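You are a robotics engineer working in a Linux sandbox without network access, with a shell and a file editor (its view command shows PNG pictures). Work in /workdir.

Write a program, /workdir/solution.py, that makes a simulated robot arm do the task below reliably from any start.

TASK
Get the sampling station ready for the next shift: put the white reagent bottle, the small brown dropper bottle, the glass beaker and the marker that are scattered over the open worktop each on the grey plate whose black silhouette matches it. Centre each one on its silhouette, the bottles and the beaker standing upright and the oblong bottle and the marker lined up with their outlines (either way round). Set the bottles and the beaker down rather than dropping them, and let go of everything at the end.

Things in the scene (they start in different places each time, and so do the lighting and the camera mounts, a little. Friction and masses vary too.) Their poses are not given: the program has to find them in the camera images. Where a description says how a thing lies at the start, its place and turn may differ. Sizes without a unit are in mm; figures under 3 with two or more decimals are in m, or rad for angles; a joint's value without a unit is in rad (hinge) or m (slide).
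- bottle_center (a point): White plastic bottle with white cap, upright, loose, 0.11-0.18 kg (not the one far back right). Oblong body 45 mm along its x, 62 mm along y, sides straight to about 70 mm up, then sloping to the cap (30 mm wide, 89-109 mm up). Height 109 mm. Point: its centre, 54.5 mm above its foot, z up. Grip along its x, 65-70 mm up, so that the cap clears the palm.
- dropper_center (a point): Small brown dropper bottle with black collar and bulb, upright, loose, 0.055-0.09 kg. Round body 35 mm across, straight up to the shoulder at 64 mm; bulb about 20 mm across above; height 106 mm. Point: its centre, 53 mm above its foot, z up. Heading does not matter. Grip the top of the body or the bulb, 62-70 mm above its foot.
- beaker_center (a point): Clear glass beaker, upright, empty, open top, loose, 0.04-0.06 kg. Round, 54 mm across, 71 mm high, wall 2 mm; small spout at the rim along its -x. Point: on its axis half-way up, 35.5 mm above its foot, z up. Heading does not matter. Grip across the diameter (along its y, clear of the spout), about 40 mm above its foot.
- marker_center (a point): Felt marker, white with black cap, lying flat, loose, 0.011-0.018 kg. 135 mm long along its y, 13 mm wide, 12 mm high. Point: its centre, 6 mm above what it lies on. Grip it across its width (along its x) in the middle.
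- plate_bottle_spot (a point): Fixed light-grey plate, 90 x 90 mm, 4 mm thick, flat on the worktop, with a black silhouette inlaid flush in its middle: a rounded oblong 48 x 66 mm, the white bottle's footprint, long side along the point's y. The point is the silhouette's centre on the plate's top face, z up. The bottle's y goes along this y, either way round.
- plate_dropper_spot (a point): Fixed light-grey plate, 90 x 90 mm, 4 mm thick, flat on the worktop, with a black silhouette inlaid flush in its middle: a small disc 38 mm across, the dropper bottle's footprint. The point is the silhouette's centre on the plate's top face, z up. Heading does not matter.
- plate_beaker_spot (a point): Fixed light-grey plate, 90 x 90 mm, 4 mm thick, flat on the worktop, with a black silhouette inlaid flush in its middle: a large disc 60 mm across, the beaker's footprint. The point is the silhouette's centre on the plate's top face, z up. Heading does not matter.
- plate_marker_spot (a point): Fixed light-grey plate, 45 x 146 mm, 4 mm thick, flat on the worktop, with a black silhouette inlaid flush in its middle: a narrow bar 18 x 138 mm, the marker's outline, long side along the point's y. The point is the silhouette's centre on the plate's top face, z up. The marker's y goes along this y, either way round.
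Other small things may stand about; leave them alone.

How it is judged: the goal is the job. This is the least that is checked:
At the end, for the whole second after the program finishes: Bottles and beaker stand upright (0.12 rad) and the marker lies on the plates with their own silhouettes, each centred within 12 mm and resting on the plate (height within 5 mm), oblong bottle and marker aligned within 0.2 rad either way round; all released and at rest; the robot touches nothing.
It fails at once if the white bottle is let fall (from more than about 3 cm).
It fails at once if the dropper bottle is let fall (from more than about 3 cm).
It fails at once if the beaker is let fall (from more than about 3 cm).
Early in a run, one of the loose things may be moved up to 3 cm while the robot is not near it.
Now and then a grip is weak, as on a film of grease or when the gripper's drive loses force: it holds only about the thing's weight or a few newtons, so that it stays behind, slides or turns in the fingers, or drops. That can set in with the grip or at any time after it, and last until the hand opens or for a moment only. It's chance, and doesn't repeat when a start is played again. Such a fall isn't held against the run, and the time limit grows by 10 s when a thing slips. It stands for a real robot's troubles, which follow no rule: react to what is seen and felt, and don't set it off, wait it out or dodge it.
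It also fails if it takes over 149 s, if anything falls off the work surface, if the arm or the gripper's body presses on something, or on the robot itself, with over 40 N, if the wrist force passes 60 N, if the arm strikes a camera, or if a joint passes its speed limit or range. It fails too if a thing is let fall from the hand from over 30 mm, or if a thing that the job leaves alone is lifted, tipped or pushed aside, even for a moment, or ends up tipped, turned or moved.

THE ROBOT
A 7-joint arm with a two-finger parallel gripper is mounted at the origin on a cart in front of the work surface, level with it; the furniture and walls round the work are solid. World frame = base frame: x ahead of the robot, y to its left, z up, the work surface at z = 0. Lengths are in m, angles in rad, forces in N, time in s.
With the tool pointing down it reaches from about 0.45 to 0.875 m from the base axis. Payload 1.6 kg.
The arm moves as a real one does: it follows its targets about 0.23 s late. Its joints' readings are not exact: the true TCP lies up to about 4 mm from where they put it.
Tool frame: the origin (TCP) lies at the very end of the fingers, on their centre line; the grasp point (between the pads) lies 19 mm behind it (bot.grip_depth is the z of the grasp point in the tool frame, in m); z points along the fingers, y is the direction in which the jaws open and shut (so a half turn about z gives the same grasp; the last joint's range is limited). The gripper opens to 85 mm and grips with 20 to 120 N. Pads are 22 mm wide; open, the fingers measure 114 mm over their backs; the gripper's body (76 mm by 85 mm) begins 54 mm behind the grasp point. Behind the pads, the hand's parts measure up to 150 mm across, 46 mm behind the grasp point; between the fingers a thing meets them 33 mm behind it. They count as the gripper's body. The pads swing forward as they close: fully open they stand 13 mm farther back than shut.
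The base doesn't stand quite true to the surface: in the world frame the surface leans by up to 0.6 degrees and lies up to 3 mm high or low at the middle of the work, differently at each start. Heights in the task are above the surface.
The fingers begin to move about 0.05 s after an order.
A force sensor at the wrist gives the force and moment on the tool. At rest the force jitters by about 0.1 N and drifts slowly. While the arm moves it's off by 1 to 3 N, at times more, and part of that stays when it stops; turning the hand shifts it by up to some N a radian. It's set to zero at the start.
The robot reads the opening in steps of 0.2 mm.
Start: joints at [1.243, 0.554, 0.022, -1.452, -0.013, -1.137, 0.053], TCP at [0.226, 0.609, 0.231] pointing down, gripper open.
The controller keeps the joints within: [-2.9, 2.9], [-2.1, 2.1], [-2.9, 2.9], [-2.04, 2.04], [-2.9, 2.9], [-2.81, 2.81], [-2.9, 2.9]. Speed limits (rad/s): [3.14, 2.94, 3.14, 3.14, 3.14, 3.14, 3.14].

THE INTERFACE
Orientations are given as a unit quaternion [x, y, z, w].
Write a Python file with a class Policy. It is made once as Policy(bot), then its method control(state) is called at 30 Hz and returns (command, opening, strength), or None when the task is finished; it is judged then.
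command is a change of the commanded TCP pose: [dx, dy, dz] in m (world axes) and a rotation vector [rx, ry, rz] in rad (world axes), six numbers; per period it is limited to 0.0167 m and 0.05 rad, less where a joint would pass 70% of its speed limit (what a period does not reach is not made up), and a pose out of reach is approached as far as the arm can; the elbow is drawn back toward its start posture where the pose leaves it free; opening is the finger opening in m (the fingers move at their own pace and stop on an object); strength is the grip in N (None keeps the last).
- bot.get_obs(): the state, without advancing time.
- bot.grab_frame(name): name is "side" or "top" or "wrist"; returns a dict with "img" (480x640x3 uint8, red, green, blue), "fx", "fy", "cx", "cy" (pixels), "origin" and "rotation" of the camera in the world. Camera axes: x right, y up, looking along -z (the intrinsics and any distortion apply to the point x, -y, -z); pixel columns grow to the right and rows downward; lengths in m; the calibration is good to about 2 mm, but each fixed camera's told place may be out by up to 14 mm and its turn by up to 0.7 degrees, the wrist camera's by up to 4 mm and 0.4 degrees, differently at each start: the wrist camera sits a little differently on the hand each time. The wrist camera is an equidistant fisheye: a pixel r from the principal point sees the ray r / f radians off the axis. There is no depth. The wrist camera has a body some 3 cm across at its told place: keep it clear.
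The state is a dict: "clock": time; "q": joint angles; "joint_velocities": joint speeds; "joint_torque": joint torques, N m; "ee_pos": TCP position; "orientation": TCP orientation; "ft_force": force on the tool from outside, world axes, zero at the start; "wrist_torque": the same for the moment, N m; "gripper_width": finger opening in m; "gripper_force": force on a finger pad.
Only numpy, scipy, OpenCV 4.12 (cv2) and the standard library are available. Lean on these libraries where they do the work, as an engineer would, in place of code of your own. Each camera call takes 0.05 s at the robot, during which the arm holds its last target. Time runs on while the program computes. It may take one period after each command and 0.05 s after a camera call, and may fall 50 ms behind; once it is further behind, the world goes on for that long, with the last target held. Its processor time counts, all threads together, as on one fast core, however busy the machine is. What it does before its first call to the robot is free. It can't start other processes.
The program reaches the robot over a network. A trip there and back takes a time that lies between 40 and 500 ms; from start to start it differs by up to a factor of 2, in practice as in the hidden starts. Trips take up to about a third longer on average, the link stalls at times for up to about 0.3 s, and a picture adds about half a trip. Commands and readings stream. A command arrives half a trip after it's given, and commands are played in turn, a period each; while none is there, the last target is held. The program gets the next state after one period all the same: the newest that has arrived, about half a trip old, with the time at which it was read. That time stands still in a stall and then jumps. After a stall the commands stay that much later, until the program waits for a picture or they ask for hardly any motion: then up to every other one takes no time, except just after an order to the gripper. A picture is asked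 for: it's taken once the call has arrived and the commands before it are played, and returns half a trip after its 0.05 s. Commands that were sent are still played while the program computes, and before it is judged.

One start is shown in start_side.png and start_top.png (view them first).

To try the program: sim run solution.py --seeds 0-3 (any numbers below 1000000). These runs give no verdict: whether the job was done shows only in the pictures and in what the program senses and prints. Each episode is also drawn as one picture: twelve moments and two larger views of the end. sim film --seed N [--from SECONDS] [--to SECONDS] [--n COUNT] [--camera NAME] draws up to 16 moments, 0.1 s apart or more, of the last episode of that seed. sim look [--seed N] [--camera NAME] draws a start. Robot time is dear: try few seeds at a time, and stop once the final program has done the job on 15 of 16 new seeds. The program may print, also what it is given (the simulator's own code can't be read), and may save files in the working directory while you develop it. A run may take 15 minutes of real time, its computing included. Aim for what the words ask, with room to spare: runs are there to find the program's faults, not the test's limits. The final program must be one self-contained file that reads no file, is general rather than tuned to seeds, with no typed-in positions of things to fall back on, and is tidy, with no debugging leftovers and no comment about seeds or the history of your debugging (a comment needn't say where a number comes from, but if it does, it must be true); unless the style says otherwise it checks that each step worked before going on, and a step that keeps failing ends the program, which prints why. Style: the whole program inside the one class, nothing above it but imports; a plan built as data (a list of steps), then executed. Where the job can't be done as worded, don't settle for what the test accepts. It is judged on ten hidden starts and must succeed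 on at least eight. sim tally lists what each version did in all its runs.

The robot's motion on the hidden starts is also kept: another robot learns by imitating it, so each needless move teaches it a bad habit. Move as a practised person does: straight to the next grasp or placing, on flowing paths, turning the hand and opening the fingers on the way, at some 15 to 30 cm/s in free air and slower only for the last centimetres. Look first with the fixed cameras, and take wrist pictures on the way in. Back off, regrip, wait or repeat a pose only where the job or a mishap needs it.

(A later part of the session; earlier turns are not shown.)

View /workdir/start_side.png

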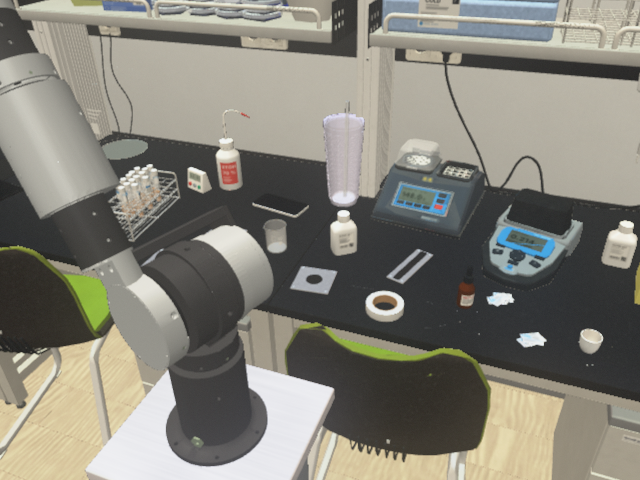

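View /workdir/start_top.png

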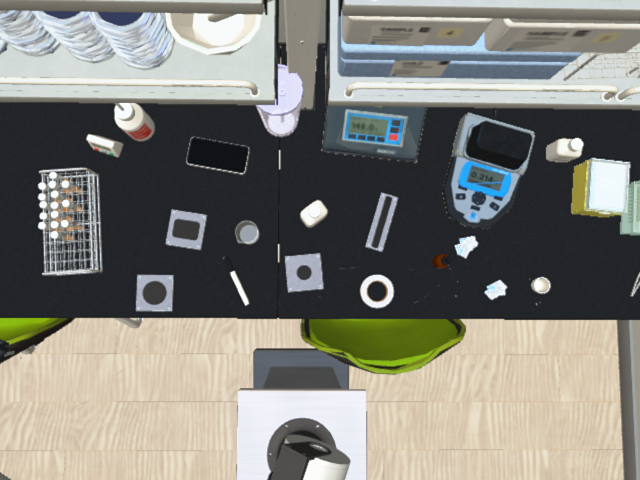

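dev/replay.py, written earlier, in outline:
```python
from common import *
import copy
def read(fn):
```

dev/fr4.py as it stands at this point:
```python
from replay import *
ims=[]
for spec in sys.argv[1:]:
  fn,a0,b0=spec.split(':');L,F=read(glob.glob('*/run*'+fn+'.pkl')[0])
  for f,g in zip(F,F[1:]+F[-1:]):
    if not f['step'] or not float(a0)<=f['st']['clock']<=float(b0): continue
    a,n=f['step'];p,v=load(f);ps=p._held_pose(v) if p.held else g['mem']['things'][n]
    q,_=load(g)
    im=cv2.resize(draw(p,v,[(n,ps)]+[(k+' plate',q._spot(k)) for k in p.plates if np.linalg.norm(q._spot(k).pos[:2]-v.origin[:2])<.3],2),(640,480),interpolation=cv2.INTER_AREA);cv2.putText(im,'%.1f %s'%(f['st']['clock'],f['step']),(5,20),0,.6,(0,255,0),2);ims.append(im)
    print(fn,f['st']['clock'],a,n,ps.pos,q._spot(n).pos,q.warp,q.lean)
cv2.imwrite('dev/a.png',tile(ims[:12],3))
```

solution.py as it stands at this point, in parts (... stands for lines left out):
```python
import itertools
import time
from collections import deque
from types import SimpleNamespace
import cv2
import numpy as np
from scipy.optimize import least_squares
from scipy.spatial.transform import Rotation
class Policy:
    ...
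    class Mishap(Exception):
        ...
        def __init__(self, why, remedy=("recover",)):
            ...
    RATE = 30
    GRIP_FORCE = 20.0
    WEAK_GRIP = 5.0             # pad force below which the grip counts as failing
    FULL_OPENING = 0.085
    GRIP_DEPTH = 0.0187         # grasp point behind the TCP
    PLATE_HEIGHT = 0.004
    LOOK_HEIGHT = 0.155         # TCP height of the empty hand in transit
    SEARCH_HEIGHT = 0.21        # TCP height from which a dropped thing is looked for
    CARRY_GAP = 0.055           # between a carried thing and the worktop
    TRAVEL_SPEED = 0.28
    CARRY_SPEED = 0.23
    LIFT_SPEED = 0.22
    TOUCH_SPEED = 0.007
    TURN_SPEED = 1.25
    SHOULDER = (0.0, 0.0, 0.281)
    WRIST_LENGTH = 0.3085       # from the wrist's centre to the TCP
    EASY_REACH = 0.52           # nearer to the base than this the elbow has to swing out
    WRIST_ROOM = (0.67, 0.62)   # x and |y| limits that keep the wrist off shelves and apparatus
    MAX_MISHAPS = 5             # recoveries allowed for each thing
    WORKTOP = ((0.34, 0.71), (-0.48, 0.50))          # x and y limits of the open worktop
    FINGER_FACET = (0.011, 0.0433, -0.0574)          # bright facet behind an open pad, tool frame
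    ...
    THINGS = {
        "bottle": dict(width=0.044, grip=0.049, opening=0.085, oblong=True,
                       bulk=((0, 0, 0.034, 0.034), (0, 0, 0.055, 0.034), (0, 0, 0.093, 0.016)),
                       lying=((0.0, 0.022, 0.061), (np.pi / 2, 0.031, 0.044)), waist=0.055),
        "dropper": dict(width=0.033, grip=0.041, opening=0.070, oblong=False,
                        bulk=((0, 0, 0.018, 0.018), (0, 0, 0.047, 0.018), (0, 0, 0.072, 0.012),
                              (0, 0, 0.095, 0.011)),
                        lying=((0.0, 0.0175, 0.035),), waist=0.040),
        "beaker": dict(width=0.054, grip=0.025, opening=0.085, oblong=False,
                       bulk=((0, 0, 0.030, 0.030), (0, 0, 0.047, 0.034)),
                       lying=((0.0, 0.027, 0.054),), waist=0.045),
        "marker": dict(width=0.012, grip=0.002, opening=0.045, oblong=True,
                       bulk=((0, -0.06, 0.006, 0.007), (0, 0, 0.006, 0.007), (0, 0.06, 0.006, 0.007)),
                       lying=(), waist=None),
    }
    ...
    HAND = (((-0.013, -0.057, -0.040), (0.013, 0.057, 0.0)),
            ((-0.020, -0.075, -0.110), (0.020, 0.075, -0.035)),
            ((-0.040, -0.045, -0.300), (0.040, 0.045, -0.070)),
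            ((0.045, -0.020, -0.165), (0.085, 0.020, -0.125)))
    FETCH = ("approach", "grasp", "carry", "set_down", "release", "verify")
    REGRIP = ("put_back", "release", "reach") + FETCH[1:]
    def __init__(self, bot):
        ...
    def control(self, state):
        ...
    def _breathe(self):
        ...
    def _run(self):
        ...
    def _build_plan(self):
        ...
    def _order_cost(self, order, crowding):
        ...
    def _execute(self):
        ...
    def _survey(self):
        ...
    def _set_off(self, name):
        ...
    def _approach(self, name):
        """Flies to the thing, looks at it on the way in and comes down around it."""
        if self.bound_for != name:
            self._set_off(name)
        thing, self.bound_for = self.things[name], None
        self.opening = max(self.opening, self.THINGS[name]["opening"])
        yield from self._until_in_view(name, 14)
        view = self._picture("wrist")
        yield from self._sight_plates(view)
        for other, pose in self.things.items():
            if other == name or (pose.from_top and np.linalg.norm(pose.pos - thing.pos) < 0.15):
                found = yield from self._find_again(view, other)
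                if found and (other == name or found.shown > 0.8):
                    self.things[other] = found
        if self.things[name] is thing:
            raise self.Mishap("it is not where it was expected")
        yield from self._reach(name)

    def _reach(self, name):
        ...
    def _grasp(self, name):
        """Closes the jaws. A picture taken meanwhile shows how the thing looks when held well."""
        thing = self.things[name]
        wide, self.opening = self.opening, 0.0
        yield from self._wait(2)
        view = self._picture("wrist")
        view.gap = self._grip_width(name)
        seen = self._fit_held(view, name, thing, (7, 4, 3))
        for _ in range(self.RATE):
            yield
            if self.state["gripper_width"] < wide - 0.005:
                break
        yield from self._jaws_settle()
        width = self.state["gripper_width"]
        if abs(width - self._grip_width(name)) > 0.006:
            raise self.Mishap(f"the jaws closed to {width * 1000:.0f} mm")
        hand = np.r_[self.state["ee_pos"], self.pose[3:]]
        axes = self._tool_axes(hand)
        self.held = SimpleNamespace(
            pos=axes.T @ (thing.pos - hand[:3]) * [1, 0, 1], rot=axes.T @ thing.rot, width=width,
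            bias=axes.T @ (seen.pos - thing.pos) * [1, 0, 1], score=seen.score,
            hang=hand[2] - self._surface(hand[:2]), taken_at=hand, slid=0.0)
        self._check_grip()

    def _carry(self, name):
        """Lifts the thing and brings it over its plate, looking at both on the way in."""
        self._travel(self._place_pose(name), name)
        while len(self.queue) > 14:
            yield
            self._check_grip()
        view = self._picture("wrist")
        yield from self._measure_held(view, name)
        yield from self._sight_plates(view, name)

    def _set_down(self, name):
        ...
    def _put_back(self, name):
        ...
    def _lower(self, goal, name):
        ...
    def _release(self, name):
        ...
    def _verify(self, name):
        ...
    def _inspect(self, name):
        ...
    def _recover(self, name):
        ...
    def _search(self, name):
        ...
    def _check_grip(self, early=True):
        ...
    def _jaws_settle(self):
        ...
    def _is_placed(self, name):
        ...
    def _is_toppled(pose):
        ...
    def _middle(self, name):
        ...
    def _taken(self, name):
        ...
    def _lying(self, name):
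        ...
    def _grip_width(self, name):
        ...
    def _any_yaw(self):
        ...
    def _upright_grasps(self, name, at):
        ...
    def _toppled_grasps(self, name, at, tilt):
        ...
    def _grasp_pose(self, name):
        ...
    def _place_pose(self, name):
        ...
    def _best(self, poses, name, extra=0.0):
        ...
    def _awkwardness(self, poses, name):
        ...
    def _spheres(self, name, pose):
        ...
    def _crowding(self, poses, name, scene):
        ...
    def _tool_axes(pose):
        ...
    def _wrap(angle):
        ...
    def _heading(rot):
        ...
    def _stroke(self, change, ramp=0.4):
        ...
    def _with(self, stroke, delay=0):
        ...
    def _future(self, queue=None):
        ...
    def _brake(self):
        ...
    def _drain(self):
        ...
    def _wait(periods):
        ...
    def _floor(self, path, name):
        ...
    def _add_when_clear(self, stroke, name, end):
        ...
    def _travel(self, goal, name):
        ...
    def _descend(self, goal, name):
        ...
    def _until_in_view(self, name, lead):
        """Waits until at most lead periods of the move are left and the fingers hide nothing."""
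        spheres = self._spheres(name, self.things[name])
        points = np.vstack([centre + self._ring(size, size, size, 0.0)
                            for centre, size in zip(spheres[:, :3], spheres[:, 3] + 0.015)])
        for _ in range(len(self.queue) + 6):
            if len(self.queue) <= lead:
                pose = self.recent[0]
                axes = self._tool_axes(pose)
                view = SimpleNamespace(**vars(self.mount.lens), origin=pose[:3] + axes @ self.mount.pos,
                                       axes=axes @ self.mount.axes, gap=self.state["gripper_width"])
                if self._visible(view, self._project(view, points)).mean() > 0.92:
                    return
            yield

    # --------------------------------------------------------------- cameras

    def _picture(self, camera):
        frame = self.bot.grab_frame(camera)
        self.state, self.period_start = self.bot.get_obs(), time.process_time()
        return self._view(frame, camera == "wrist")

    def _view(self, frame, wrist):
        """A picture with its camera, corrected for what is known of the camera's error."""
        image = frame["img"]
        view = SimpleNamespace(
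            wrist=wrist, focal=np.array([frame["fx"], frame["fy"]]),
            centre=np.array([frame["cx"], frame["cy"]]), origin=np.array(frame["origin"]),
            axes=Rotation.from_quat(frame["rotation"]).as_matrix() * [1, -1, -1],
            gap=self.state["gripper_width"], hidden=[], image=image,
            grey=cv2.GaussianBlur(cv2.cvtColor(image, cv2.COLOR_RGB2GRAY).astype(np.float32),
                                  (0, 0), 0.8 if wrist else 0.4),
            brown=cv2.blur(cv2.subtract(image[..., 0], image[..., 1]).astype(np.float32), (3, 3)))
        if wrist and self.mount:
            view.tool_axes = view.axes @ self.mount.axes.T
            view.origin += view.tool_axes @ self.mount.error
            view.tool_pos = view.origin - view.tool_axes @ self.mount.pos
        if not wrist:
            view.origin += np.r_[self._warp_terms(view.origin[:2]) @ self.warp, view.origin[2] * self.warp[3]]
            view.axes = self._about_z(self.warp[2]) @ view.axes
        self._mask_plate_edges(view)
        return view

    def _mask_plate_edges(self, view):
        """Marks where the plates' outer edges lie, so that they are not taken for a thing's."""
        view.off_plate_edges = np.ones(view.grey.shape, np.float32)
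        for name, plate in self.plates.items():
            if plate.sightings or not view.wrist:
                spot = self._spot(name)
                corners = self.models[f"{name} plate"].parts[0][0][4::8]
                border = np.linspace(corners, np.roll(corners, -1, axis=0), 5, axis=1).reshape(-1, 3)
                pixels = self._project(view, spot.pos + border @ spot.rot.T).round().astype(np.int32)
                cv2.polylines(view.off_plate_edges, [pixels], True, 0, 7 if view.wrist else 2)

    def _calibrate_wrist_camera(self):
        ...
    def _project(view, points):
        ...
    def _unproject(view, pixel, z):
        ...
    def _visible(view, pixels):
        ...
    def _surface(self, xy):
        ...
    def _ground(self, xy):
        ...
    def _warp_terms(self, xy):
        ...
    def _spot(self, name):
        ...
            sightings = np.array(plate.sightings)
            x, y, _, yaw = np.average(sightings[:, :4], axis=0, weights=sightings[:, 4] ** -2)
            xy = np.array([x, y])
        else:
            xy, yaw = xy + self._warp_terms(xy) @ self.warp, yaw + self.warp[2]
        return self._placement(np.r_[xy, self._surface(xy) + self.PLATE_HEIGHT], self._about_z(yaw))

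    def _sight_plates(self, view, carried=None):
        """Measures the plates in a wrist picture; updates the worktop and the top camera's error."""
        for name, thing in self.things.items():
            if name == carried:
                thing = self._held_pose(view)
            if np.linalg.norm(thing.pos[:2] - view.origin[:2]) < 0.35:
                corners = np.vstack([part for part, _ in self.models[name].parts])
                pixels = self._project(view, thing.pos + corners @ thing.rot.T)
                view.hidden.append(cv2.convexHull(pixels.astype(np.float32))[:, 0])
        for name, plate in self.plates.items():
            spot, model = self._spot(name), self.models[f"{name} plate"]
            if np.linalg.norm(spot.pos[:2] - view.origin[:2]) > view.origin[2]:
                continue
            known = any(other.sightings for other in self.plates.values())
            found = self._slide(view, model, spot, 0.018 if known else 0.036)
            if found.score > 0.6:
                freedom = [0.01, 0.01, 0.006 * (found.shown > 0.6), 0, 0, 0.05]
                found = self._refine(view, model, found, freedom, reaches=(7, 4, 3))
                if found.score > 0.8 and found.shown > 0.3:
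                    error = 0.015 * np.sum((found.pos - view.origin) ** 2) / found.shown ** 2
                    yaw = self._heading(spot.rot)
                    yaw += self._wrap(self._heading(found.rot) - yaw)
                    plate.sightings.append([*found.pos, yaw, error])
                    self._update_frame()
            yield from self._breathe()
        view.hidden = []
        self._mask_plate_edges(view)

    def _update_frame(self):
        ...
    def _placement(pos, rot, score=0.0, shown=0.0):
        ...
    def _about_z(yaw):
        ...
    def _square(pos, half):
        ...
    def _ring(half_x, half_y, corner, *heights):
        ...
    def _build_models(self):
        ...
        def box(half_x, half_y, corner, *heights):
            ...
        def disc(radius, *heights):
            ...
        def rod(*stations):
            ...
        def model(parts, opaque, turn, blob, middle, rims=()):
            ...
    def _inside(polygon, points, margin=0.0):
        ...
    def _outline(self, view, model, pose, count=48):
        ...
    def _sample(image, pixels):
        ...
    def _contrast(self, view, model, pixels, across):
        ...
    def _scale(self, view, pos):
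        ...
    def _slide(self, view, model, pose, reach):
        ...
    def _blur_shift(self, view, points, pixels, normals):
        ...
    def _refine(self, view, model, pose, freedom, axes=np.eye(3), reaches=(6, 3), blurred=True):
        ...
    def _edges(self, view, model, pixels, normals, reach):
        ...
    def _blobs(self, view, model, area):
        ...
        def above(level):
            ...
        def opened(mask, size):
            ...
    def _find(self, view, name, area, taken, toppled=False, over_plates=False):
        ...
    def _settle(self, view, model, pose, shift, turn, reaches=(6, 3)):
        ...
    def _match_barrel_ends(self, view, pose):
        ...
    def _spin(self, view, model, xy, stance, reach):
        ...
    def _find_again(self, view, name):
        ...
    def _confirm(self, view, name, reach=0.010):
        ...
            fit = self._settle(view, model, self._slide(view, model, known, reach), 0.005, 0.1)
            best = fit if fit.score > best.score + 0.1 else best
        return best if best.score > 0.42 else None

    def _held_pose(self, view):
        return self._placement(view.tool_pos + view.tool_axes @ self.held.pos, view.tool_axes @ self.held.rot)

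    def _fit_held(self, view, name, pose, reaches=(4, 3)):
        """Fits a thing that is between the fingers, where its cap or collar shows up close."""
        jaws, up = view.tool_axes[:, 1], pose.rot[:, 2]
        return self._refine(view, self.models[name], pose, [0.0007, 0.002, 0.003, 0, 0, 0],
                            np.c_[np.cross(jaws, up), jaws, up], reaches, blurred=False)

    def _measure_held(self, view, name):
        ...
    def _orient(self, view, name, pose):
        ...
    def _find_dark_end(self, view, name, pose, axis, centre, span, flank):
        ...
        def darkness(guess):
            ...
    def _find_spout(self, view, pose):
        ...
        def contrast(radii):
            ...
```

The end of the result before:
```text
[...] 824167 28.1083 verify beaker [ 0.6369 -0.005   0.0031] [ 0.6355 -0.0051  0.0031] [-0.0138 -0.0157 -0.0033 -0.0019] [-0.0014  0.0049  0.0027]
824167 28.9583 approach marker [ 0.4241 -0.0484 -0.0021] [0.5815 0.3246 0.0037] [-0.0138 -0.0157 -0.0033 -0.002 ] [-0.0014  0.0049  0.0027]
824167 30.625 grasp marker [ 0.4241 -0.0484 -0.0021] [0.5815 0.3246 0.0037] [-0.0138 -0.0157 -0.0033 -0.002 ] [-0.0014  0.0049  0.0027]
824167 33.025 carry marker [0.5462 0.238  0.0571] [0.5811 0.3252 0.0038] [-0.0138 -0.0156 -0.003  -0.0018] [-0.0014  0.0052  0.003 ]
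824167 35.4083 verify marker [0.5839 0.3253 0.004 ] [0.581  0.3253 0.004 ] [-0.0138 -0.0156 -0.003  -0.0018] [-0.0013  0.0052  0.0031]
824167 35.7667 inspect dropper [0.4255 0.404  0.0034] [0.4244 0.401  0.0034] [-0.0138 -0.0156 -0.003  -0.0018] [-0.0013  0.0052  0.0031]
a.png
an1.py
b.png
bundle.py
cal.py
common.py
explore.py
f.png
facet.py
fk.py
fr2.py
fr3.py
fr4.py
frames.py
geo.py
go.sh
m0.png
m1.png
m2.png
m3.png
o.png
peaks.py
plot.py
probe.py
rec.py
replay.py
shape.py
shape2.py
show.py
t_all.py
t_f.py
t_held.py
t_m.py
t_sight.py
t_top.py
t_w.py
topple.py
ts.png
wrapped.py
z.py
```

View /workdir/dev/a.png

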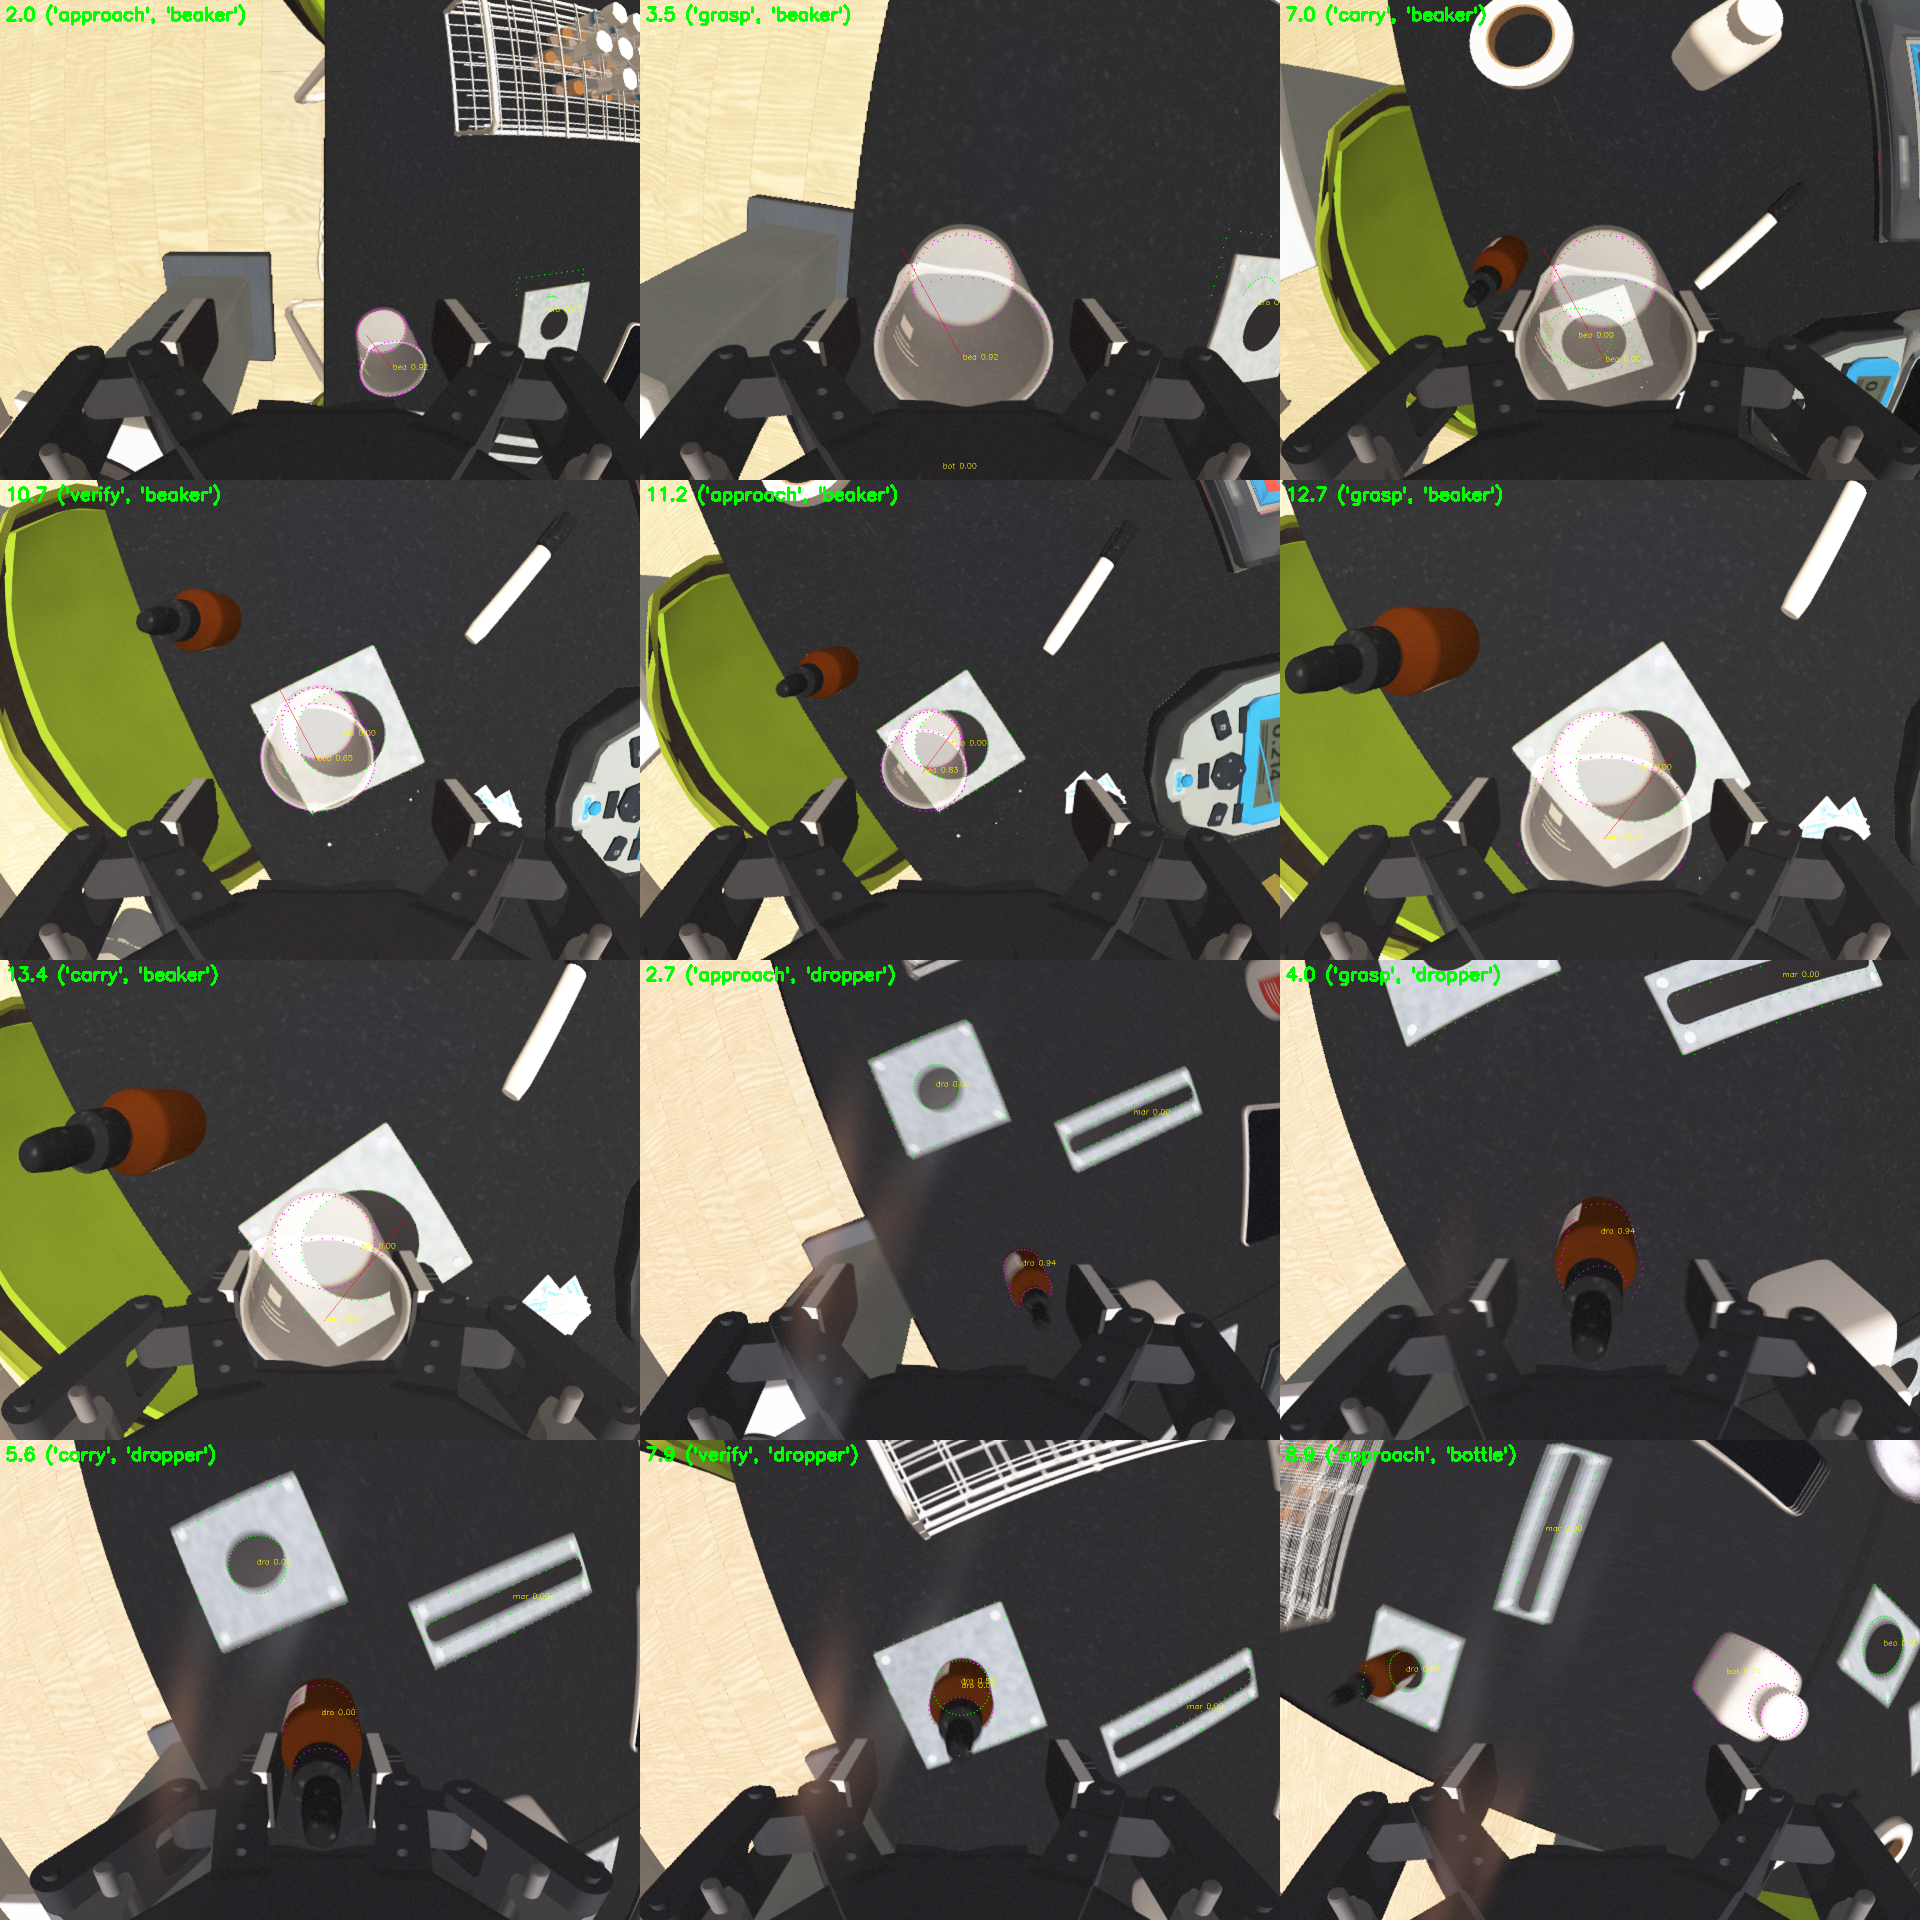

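```bash
cd /workdir && cat > dev/t_g.py <<'E'
from replay import *
import collections
S=collections.defaultdict(list)
for fn in sorted(glob.glob('old/run*')+glob.glob('data/run*')):
    L,F=read(fn)
    for i,f in enumerate(F):
        if not f['step'] or f['step'][0]!='grasp': continue
        a,n=f['step'];p,v=load(f);th=p.things[n]
        if p._is_toppled(th): continue
        v.gap=p._grip_width(n)
        old=p._fit_held(v,n,th,(7,4,3))
        t=time.process_time()
        g=p._slide(v,p.models[n],th,0.011)
        r=p._refine(v,p.models[n],g,[.003,.003,.001,0,0,0.03*(n in('marker','bottle'))],reaches=(7,4,3),blurred=False)
        t=time.process_time()-t
        d=(r.pos-th.pos)@v.tool_axes*1e3
        ver=[h for h in F[i:] if h['step']==('verify',n)]
        s=''
        if ver:
            q,w=load(ver[0]);run(q._sight_plates(w));c=run(q._confirm(w,n))
            if c: s=((c.pos-q.things[n].pos)@w.tool_axes*1e3).round(1)[:2],((c.pos-q._spot(n).pos)@w.tool_axes*1e3).round(1)[:2]
        S[n].append((fn[-10:-4],'%.1f'%f['st']['clock'],'old %.2f new %.2f'%(old.score,r.score),d.round(1),*s,'%.3f'%t))
for n in S:
    print(n)
    for r in S[n]: print('  ',*r)
E
python dev/t_g.py; python dev/fr4.py 824167:16:24 820546:0:12 >/dev/null
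```

View /workdir/dev/a.png

```text
dropper
   745935 4.0 old 0.98 new 0.98 [ 1.  -2.2  4. ] [1.2 0.2] [-5.2 -0.7] 0.007
   748574 33.5 old 0.90 new 0.90 [4.7 1.6 0.1] [2.9 0.4] [2.7 0.5] 0.006
   758567 10.9 old 1.00 new 1.00 [-0.8 -4.5  2.8] [0.8 0.1] [1.8 0.1] 0.005
   766779 21.0 old 0.80 new 0.82 [0.6 0.2 0.1] [-2.2 -1.2] [-1.9 -1.5] 0.006
   820546 27.5 old 1.00 new 1.00 [-0.9  1.6  1.1] [-1.6  0.5] [-1.3  0.3] 0.006
   824167 4.0 old 0.90 new 0.90 [ 3.3 -2.2 -0.3] [ 2.9 -0.2] [ 3.2 -0. ] 0.006
   956983 4.7 old 0.80 new 0.80 [ 2.1 -0.  -1.5] [-6.7 -1.9] [-6.3 -2. ] 0.006
   970805 29.7 old 0.98 new 0.98 [-2.5 -1.8  8. ] [-0.   0.9] [2.  1.6] 0.006
   260923 20.4 old 0.91 new 0.93 [ 1.9 -0.6 -0.3] [ 1.7 -0.1] [1.8 0.2] 0.006
   261923 18.9 old 0.93 new 0.93 [ 1.3 -0.5 -1.2] [ 0.9 -0.6] [ 1.  -0.9] 0.010
   264636 4.8 old 0.93 new 0.98 [ 4.4 -2.9  3.4] [3.9 1.9] [1.4 3.8] 0.010
   278804 28.4 old 0.90 new 0.90 [ 1.8  2.5 -1.4] [0.8 0.1] [0.7 0.2] 0.010
   323362 4.0 old 1.00 new 0.98 [ 3.  -2.8  4.1] [ 3.2 -0. ] [-3.2 -1. ] 0.011
   327269 17.5 old 0.75 new 0.80 [-3.4  2.1  5.8] [-4.7 -1.1] [-4.7 -1.8] 0.006
bottle
   745935 11.1 old 0.82 new 0.82 [ 1.4 -1.1  0.8] [ 2.3 -0.7] [ 2.3 -0.7] 0.007
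   748574 25.8 old 0.89 new 0.89 [ 1.9 -1.   1.1] [ 1.8 -0.6] [ 2.  -0.6] 0.007
   758567 18.2 old 0.56 new 0.77 [ 1.2 -1.3 -3. ] [-0.9  0.3] [-0.1  0.4] 0.007
   766779 4.0 old 0.59 new 0.73 [ 1.4 -4.9 -1.1] [-0.8  2.4] [-1.5  2.8] 0.008
   820546 13.8 old 0.62 new 0.70 [ 2.8 -0.5  0.7] [ 3.1 -0.3] [3.1 0.2] 0.008
   824167 10.4 old 0.49 new 0.54 [ 1.2 -4.8 -3.8] [-1.1  0.7] [-1.8  0.9] 0.007
   956983 24.9 old 0.64 new 0.72 [ 0.9  0.4 -0.6] [-0.8  1.7] [-0.   1.8] 0.008
   970805 3.7 old 0.94 new 0.94 [0.2 0.  2.2] [ 0.7 -3.7] [ 3.5 -3.6] 0.007
   970805 24.3 old 0.08 new 0.71 [-11.  -15.2   2. ] [-10.2  -2.7] [-10.8  -2.9] 0.007
   260923 12.0 old 0.81 new 0.84 [ 0.  -1.4 -2.2] [-3.4  3.9] [-3.7  3.8] 0.007
   261923 27.2 old 0.76 new 0.78 [0.2 0.1 1.3] [1.6 0.2] [1.6 0.2] 0.012
   264636 36.6 old 0.81 new 0.78 [ 2.2 -1.1  1.6] [ 2.5 -0.3] [ 2.8 -0.3] 0.012
   278804 10.2 old 0.74 new 0.76 [ 1.4 -2.  -0.1] [ 0.4 -0.7] [ 0.2 -2. ] 0.011
   323362 11.5 old 0.78 new 0.82 [ 1.  -0.9  0.7] [ 1.5 -1. ] [ 1.5 -0.9] 0.012
   327269 4.1 old 0.66 new 0.71 [-1.3  0.7 11.4] [-1.6  1.5] [-2.9  3.2] 0.012
marker
   745935 19.8 old 0.87 new 0.87 [-1.4 -3.5 -0.7] [-0.6 -0.1] [-0.9 -0.1] 0.005
   748574 18.7 old 0.87 new 0.88 [-2.  -0.7 -1.2] [-2.  -0.1] [-1.7 -1. ] 0.005
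   758567 25.5 old 0.85 new 0.79 [-4.3 -0.5 -0.3] [-2.1  0.1] [-1.7 -0.3] 0.005
   766779 28.7 old 0.88 new 0.82 [-0.  -2.9 -1.1] [ 0.5 -0. ] [ 0.7 -0.2] 0.005
   820546 21.6 old 0.88 new 0.88 [-1.1 -0.8 -1.1] [-1.4  1. ] [-1.9  0.9] 0.005
   824167 30.6 old 0.88 new 1.00 [ 1.2 -1.9 -1.1] [2.6 0.1] [2.9 0.3] 0.005
   260923 28.0 old 0.87 new 0.88 [-2.4 -1.3 -0.7] [-0.1  0.9] [0.2 0.8] 0.005
   261923 11.7 old 0.87 new 0.88 [-1.7  0.7 -0.8] [-0.  -0.1] [0.1 0. ] 0.007
   264636 11.5 old 0.87 new 0.87 [-3.7 -2.6 -0.8] [-2.3  2.1] [-0.1  7.5] 0.008
   264636 20.3 old 0.90 new 0.86 [-1.  -1.3  0.9] [0.4 2. ] [0.5 1.8] 0.009
   278804 16.8 old 0.87 new 0.75 [-2.8 -1.2 -0.7] [-0.8 -0.6] [-0.8  1.3] 0.009
   278804 21.3 old 0.87 new 0.75 [-2.8 -0.2 -0.7] [-0.8 -0.6] [-0.8  1.3] 0.008
   323362 20.8 old 0.87 new 0.88 [-1.4 -3.5 -0.7] [-0.1  0.3] [-0.1  0.3] 0.008
   327269 25.2 old 0.88 new 1.00 [ 0.1 -0.6 -1. ] [-0.6  0.2] [-0.5 -0.6] 0.005
beaker
   745935 25.5 old 0.68 new 0.68 [ 1.6 -1.  -2.9] [0.8 0.1] [1.1 0.2] 0.007
   748574 3.5 old 0.73 new 0.73 [ 3.8 -0.  -4.5] [4.  0.2] [  8.2 -14.4] 0.006
   748574 12.7 old 0.54 new 0.54 [1.  0.1 0.8] [ 0.2 -0.3] [ 0.6 -0.3] 0.007
   758567 3.9 old 0.80 new 0.80 [ 1.7 -3.1 -2.6] [1.2 0.1] [1.9 0.9] 0.007
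   766779 12.3 old 0.68 new 0.68 [ 2.   1.9 -2.7] [-0.7 -0.7] [-0.7 -0.6] 0.008
   766779 15.2 old 0.67 new 0.67 [ 0.8 -1.1 -2.9] [-0.7 -0.7] [-0.7 -0.6] 0.006
   820546 6.2 old 0.39 new 0.40 [-2.2 -4.  -1.2] [-2.3  0.7] [-1.8  1.5] 0.007
   824167 17.7 old 0.16 new 0.91 [7.3 3.2 2.9] [6.7 0.4] [7.2 0.9] 0.007
   824167 24.8 old 0.73 new 0.73 [ 0.5  0.6 -1.6] [0.8 0.8] [1. 1.] 0.006
   956983 32.3 old 0.68 new 0.68 [ 0.7 -0.3 -0.7] [-1.8  0.9] [-1.8 -0. ] 0.006
   970805 50.7 old 0.68 new 0.68 [-0.2  0.5  1.1] [-0.8  0.6] [-0.7  0.2] 0.006
   260923 4.0 old 0.71 new 0.71 [ 0.7 -1.3 -0.7] [-0.1  0.1] [-0.2  1.2] 0.006
   261923 4.6 old 0.81 new 0.80 [ 2.8  0.  -1.3] [ 2.5 -0.1] [-0.8  2. ] 0.011
   264636 28.3 old 0.55 new 0.55 [ 3.3  2.6 -6.9] [0.2 2.1] [0.5 2.3] 0.014
   278804 3.5 old 0.67 new 0.67 [ 1.4 -0.2  0.1] [ 3.4 -0.2] [3.9 0.3] 0.011
   323362 27.2 old 0.66 new 0.66 [ 1.4 -1.  -2.9] [-0.6  0.2] [-0.3  0.3] 0.011
   327269 11.7 old 0.65 new 0.65 [-1.2 -1.7  4.4] [-2.3 -0.5] [-1.5  0.3] 0.007
```

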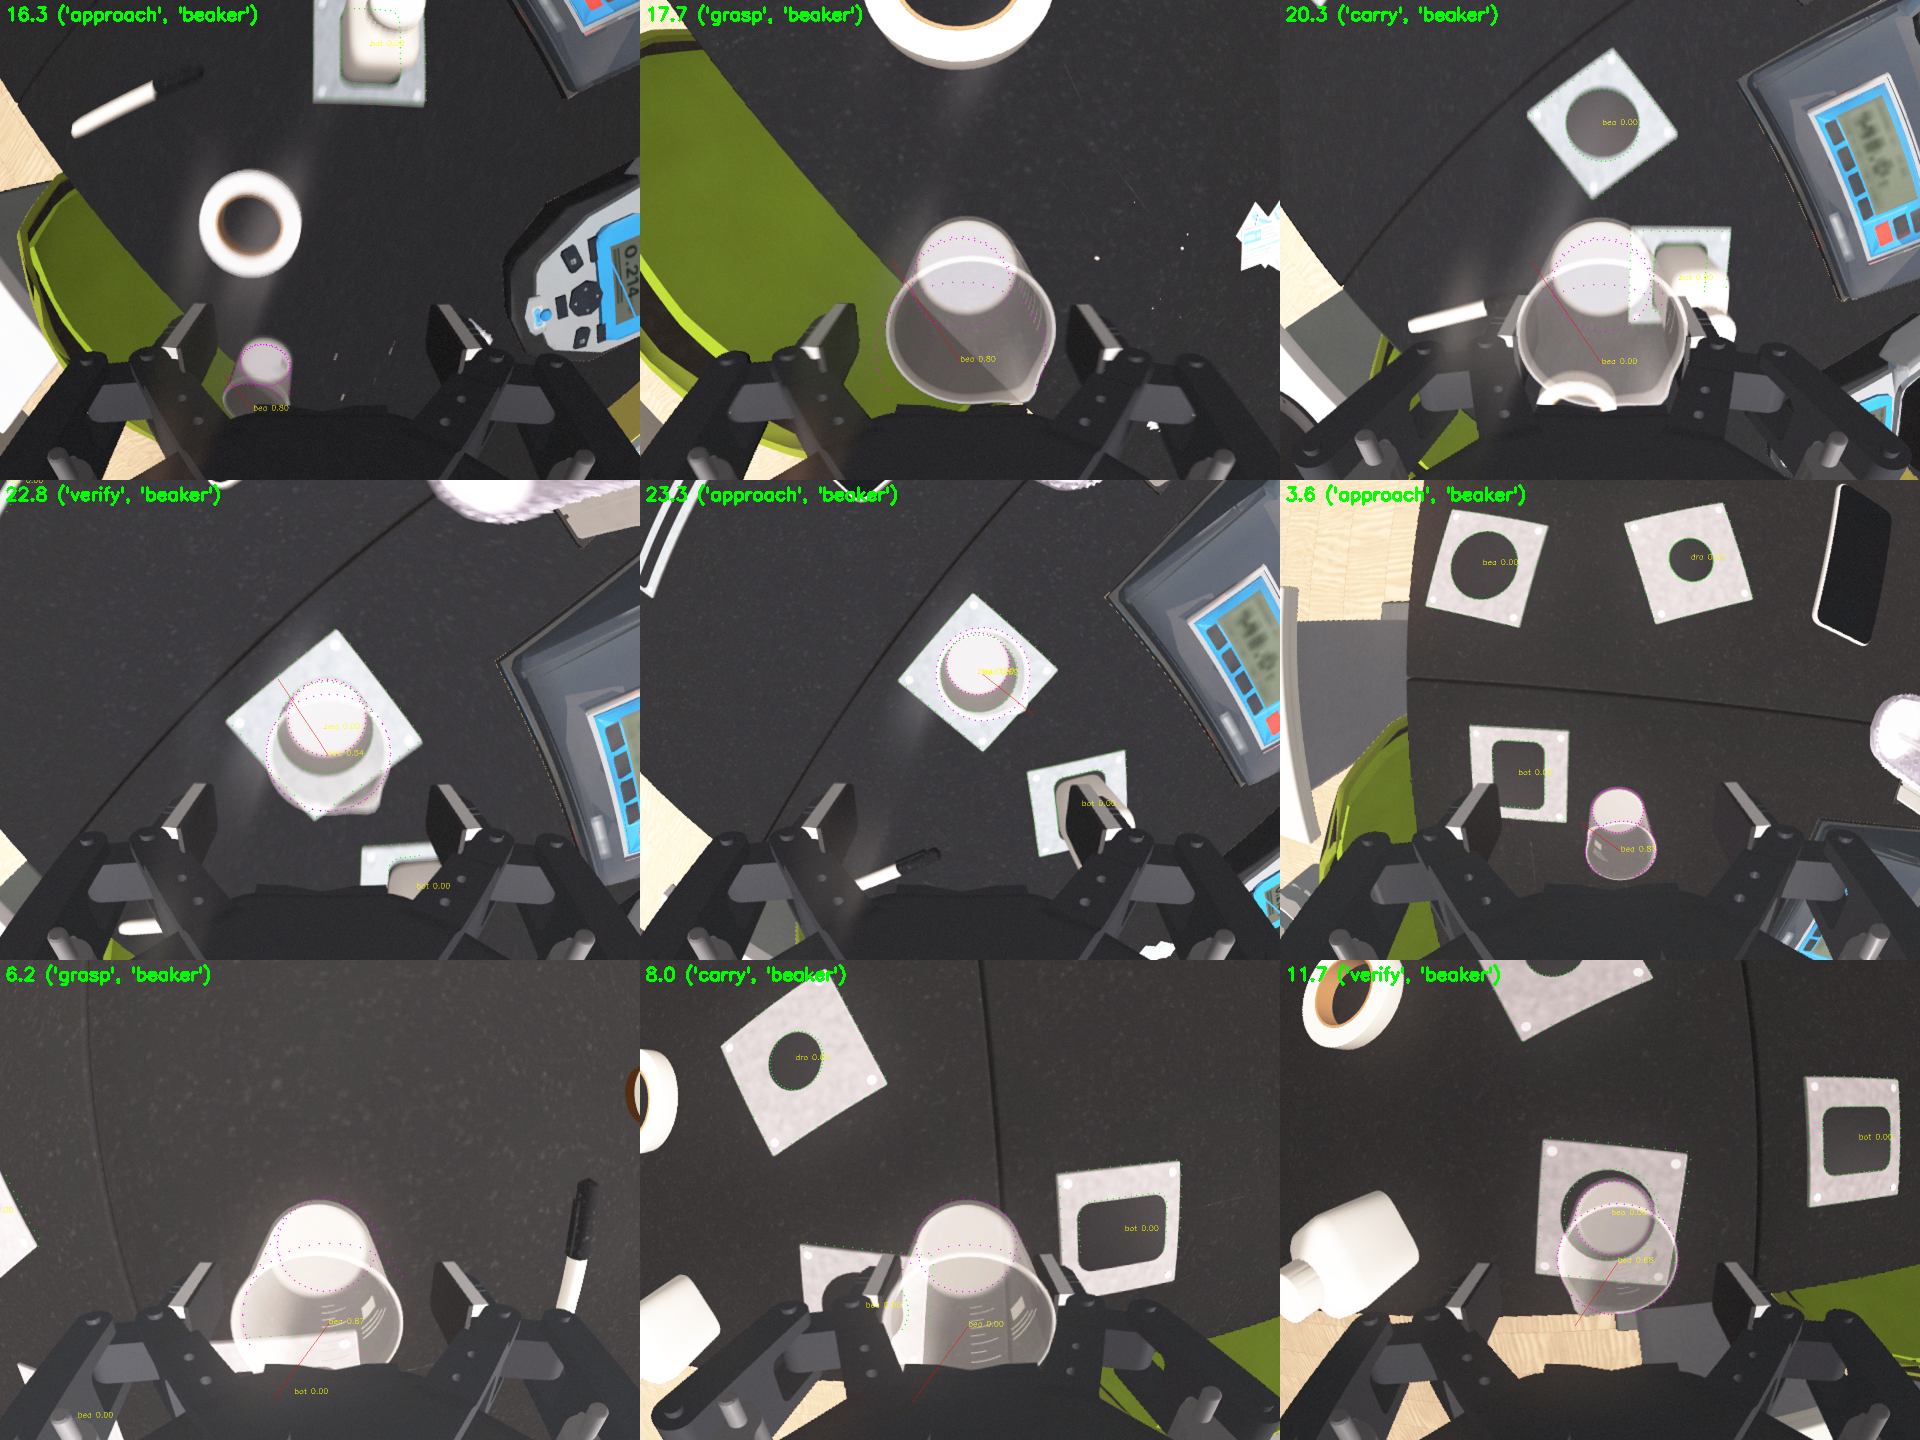

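```bash
cd /workdir && cp solution.py dev/sol_v7.py && python - <<'E'
s=open('solution.py').read()
def rep(a,b):
    global s
    assert s.count(a)==1,a
    s=s.replace(a,b)
rep('''        yield from self._until_in_view(name, 14)
        view = self._picture("wrist")
        yield from self._sight_plates(view)
        for other, pose in self.things.items():
            if other == name or (pose.from_top and np.linalg.norm(pose.pos - thing.pos) < 0.15):
                found = yield from self._find_again(view, other)
                if found and (other == name or found.shown > 0.8):
                    self.things[other] = found
        if self.things[name] is thing:
''','''        for lead in (14, 4):            # the later look is for a thing that was partly hidden
            yield from self._until_in_view(name, lead)
            view = self._picture("wrist")
            yield from self._sight_plates(view)
            for other, pose in self.things.items():
                if other == name or (pose.from_top and np.linalg.norm(pose.pos - thing.pos) < 0.15):
                    found = yield from self._find_again(view, other)
                    if found and (other == name or found.shown > 0.8):
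                        self.things[other] = found
            if self.things[name] is not thing and self.things[name].shown > 0.8:
                break
        if self.things[name] is thing:
''')
rep('''        """Closes the jaws. A picture taken meanwhile shows how the thing looks when held well."""
        thing = self.things[name]
''','''        """Closes the jaws. A picture taken meanwhile shows just where the thing is between them."""
        thing, model = self.things[name], self.models[name]
''')
rep('''        seen = self._fit_held(view, name, thing, (7, 4, 3))
''','''        seen = self._refine(view, model, self._slide(view, model, thing, 0.011),
                            [0.003, 0.003, 0.001, 0, 0, 0], reaches=(7, 4, 3), blurred=False)
        if seen.score > 0.5 and not self._is_toppled(thing):
            thing.pos[:2] = seen.pos[:2]
''')
rep('''    def _fit_held(self, view, name, pose, reaches=(4, 3)):''','''    def _fit_held(self, view, name, pose):''')
rep('''np.c_[np.cross(jaws, up), jaws, up], reaches, blurred=False)''','''np.c_[np.cross(jaws, up), jaws, up], (4, 3), blurred=False)''')
rep('''        self._travel(self._place_pose(name), name)
        while len(self.queue) > 14:
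            yield
            self._check_grip()
''','''        self._travel(self._place_pose(name), name)
        glanced = self._plates_sighted()
        while len(self.queue) > 14:
            yield
            self._check_grip()
            if not glanced and len(self.queue) > 24 and self._plate_in_view(name):
                glanced = True
                yield from self._sight_plates(self._picture("wrist"), name)
''')
rep('''                pose = self.recent[0]
                axes = self._tool_axes(pose)
                view = SimpleNamespace(**vars(self.mount.lens), origin=pose[:3] + axes @ self.mount.pos,
                                       axes=axes @ self.mount.axes, gap=self.state["gripper_width"])
                if self._visible(view, self._project(view, points)).mean() > 0.92:
                    return
            yield
''','''                view = self._expected_view()
                if self._visible(view, self._project(view, points)).mean() > 0.92:
                    return
            yield

    def _plate_in_view(self, carried):
        """Whether a wrist picture taken now would show nearly all of some plate."""
        view = self._expected_view()
        self._hide_things(view, carried)
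        return any(self._outline(view, self.models[f"{name} plate"], self._spot(name), 16)[3] > 0.8
                   for name in self._plates_below(view))
''')
rep('''    def _view(self, frame, wrist):''','''    def _expected_view(self):
        """The wrist camera as it would stand for a picture asked for now."""
        pose = self.recent[0]
        axes = self._tool_axes(pose)
        return SimpleNamespace(
            **vars(self.mount.lens), origin=pose[:3] + axes @ self.mount.pos, axes=axes @ self.mount.axes,
            tool_pos=pose[:3], tool_axes=axes, gap=self.state["gripper_width"], hidden=[])

    def _view(self, frame, wrist):''')
rep('''    def _sight_plates(self, view, carried=None):
        """Measures the plates in a wrist picture; updates the worktop and the top camera's error."""
        for name, thing in self.things.items():
''','''    def _plates_sighted(self):
        return any(plate.sightings for plate in self.plates.values())

    def _plates_below(self, view):
        """The plates that the camera sees steeply enough to measure."""
        return [name for name in self.plates
                if np.linalg.norm(self._spot(name).pos[:2] - view.origin[:2]) < view.origin[2]]

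    def _hide_things(self, view, carried):
        """Marks the parts of a wrist picture that the things cover."""
        for name, thing in self.things.items():
''')
rep('''        for name, plate in self.plates.items():
            spot, model = self._spot(name), self.models[f"{name} plate"]
            if np.linalg.norm(spot.pos[:2] - view.origin[:2]) > view.origin[2]:
                continue
            known = any(other.sightings for other in self.plates.values())
            found = self._slide(view, model, spot, 0.018 if known else 0.036)
''','''
    def _sight_plates(self, view, carried=None):
        """Measures the plates in a wrist picture; updates the worktop and the top camera's error."""
        self._hide_things(view, carried)
        for name in self._plates_below(view):
            spot, model = self._spot(name), self.models[f"{name} plate"]
            found = self._slide(view, model, spot, 0.018 if self._plates_sighted() else 0.036)
''')
rep("                    plate.sightings.append([*found.pos, yaw, error])","                    self.plates[name].sightings.append([*found.pos, yaw, error])")
open('solution.py','w').write(s)
E
cat > dev/t_s.py <<'E'
from replay import *
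for fn in sorted(glob.glob('old/run*')+glob.glob('data/run*')):
    L,F=read(fn);out=[]
    first=True
    for f,g in zip(F,F[1:]):
        if not f['step'] or f['cam']!='wrist': continue
        a,n=f['step']
        if a=='approach':
            p,v=load(f);t0=p.things[n];run(p._sight_plates(v));r=run(p._find_again(v,n))
            if r: out.append('%s %.2f'%(n[:3],r.shown)+(' spout %.2f'%abs(np.sin(p._heading(r.rot)-p._heading(t0.rot))) if n=='beaker' and t0.from_top else ''))
        if a=='carry' and first:
            first=False;p,v=load(f)
            if not p._plates_sighted():
                ok=[]
                for l in L[:f['i']]:
                    if l['step']==f['step']:
                        p.recent=[l['pose']];t=time.process_time();ok.append(int(p._plate_in_view(n)));t=time.process_time()-t
                out.append('UNSIGHTED '+''.join(map(str,ok))+' %.4f'%t)
    print(fn[-10:-4],*out,sep=' | ')
E
python dev/t_s.py
```

```text
745935 | dro 1.00 | bot 1.00 | mar 1.00 | bea 0.85 spout 0.00
748574 | bea 0.90 spout 0.09 | UNSIGHTED 0000000000001111111111111111111111111111111111111111111111000000000000000000000000000000 0.0019 | bea 1.00 | mar 1.00 | bot 0.89 | dro 1.00
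758567 | bea 0.92 spout 0.09 | UNSIGHTED 0000000000000000000000000000000000000000000011111111111111111111110 0.0023 | dro 1.00 | bot 1.00 | mar 1.00
766779 | bot 1.00 | bea 1.00 spout 0.64 | dro 1.00 | mar 1.00
820546 | bea 0.89 spout 0.17 | bot 1.00 | mar 1.00 | dro 1.00
824167 | dro 1.00 | bot 0.97 | bea 0.67 spout 0.17 | bea 1.00 | mar 1.00
201138 | mar 1.00 | bot 0.95 | dro 1.00 | bea 1.00 spout 0.82
212767 | bot 0.87 | mar 0.85 | mar 1.00 | dro 1.00 | bea 1.00 spout 0.00
215103 | dro 1.00 | mar 1.00 | bea 0.85 spout 0.77
669837 | mar 1.00 | bea 0.91 spout 0.00 | bot 0.78 | dro 1.00
678249 | bea 0.90 spout 0.09 | dro 1.00 | mar 1.00 | bot 0.96
678422 | bea 0.85 spout 0.26 | UNSIGHTED 0000000000000000000011111111111111111111111110000000011111111111111111111111111111111111111111 0.0032 | dro 1.00 | bot 1.00 | bot 1.00 | bot 1.00 | bot 1.00 | bot 1.00 | bot 1.00
685053 | mar 1.00 | bot 0.89 | bea 0.83 spout 0.77 | dro 0.89
721515 | dro 1.00 | UNSIGHTED 0000000000000001111111111111111111111111111111101111111111111111111111111111111111111 0.0015 | bea 1.00 spout 0.00 | mar 1.00 | bot 0.83
734447 | mar 1.00 | bea 1.00 spout 0.00 | dro 1.00 | bot 1.00
956983 | dro 1.00 | dro 1.00 | bot 1.00 | bea 1.00 spout 0.17 | bea 1.00
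970805 | bot 0.84 | bot 1.00 | bot 1.00 | dro 0.90 | dro 1.00 | bea 1.00 spout 1.00
260923 | bea 0.76 spout 0.00 | bot 1.00 | dro 1.00 | mar 0.96
261923 | bea 0.83 spout 0.87 | mar 1.00 | dro 1.00 | bot 0.89
264636 | dro 1.00 | mar 1.00 | mar 1.00 | bea 1.00 spout 0.71 | bot 0.74
278804 | bea 0.83 spout 0.09 | UNSIGHTED 0000000000000000111111111111111111111000 0.0014 | bot 1.00 | mar 1.00 | mar 1.00 | dro 1.00
323362 | dro 1.00 | bot 1.00 | mar 1.00 | bea 0.87 spout 0.00
327269 | bot 1.00 | bea 1.00 spout 0.34 | dro 1.00 | mar 1.00
```

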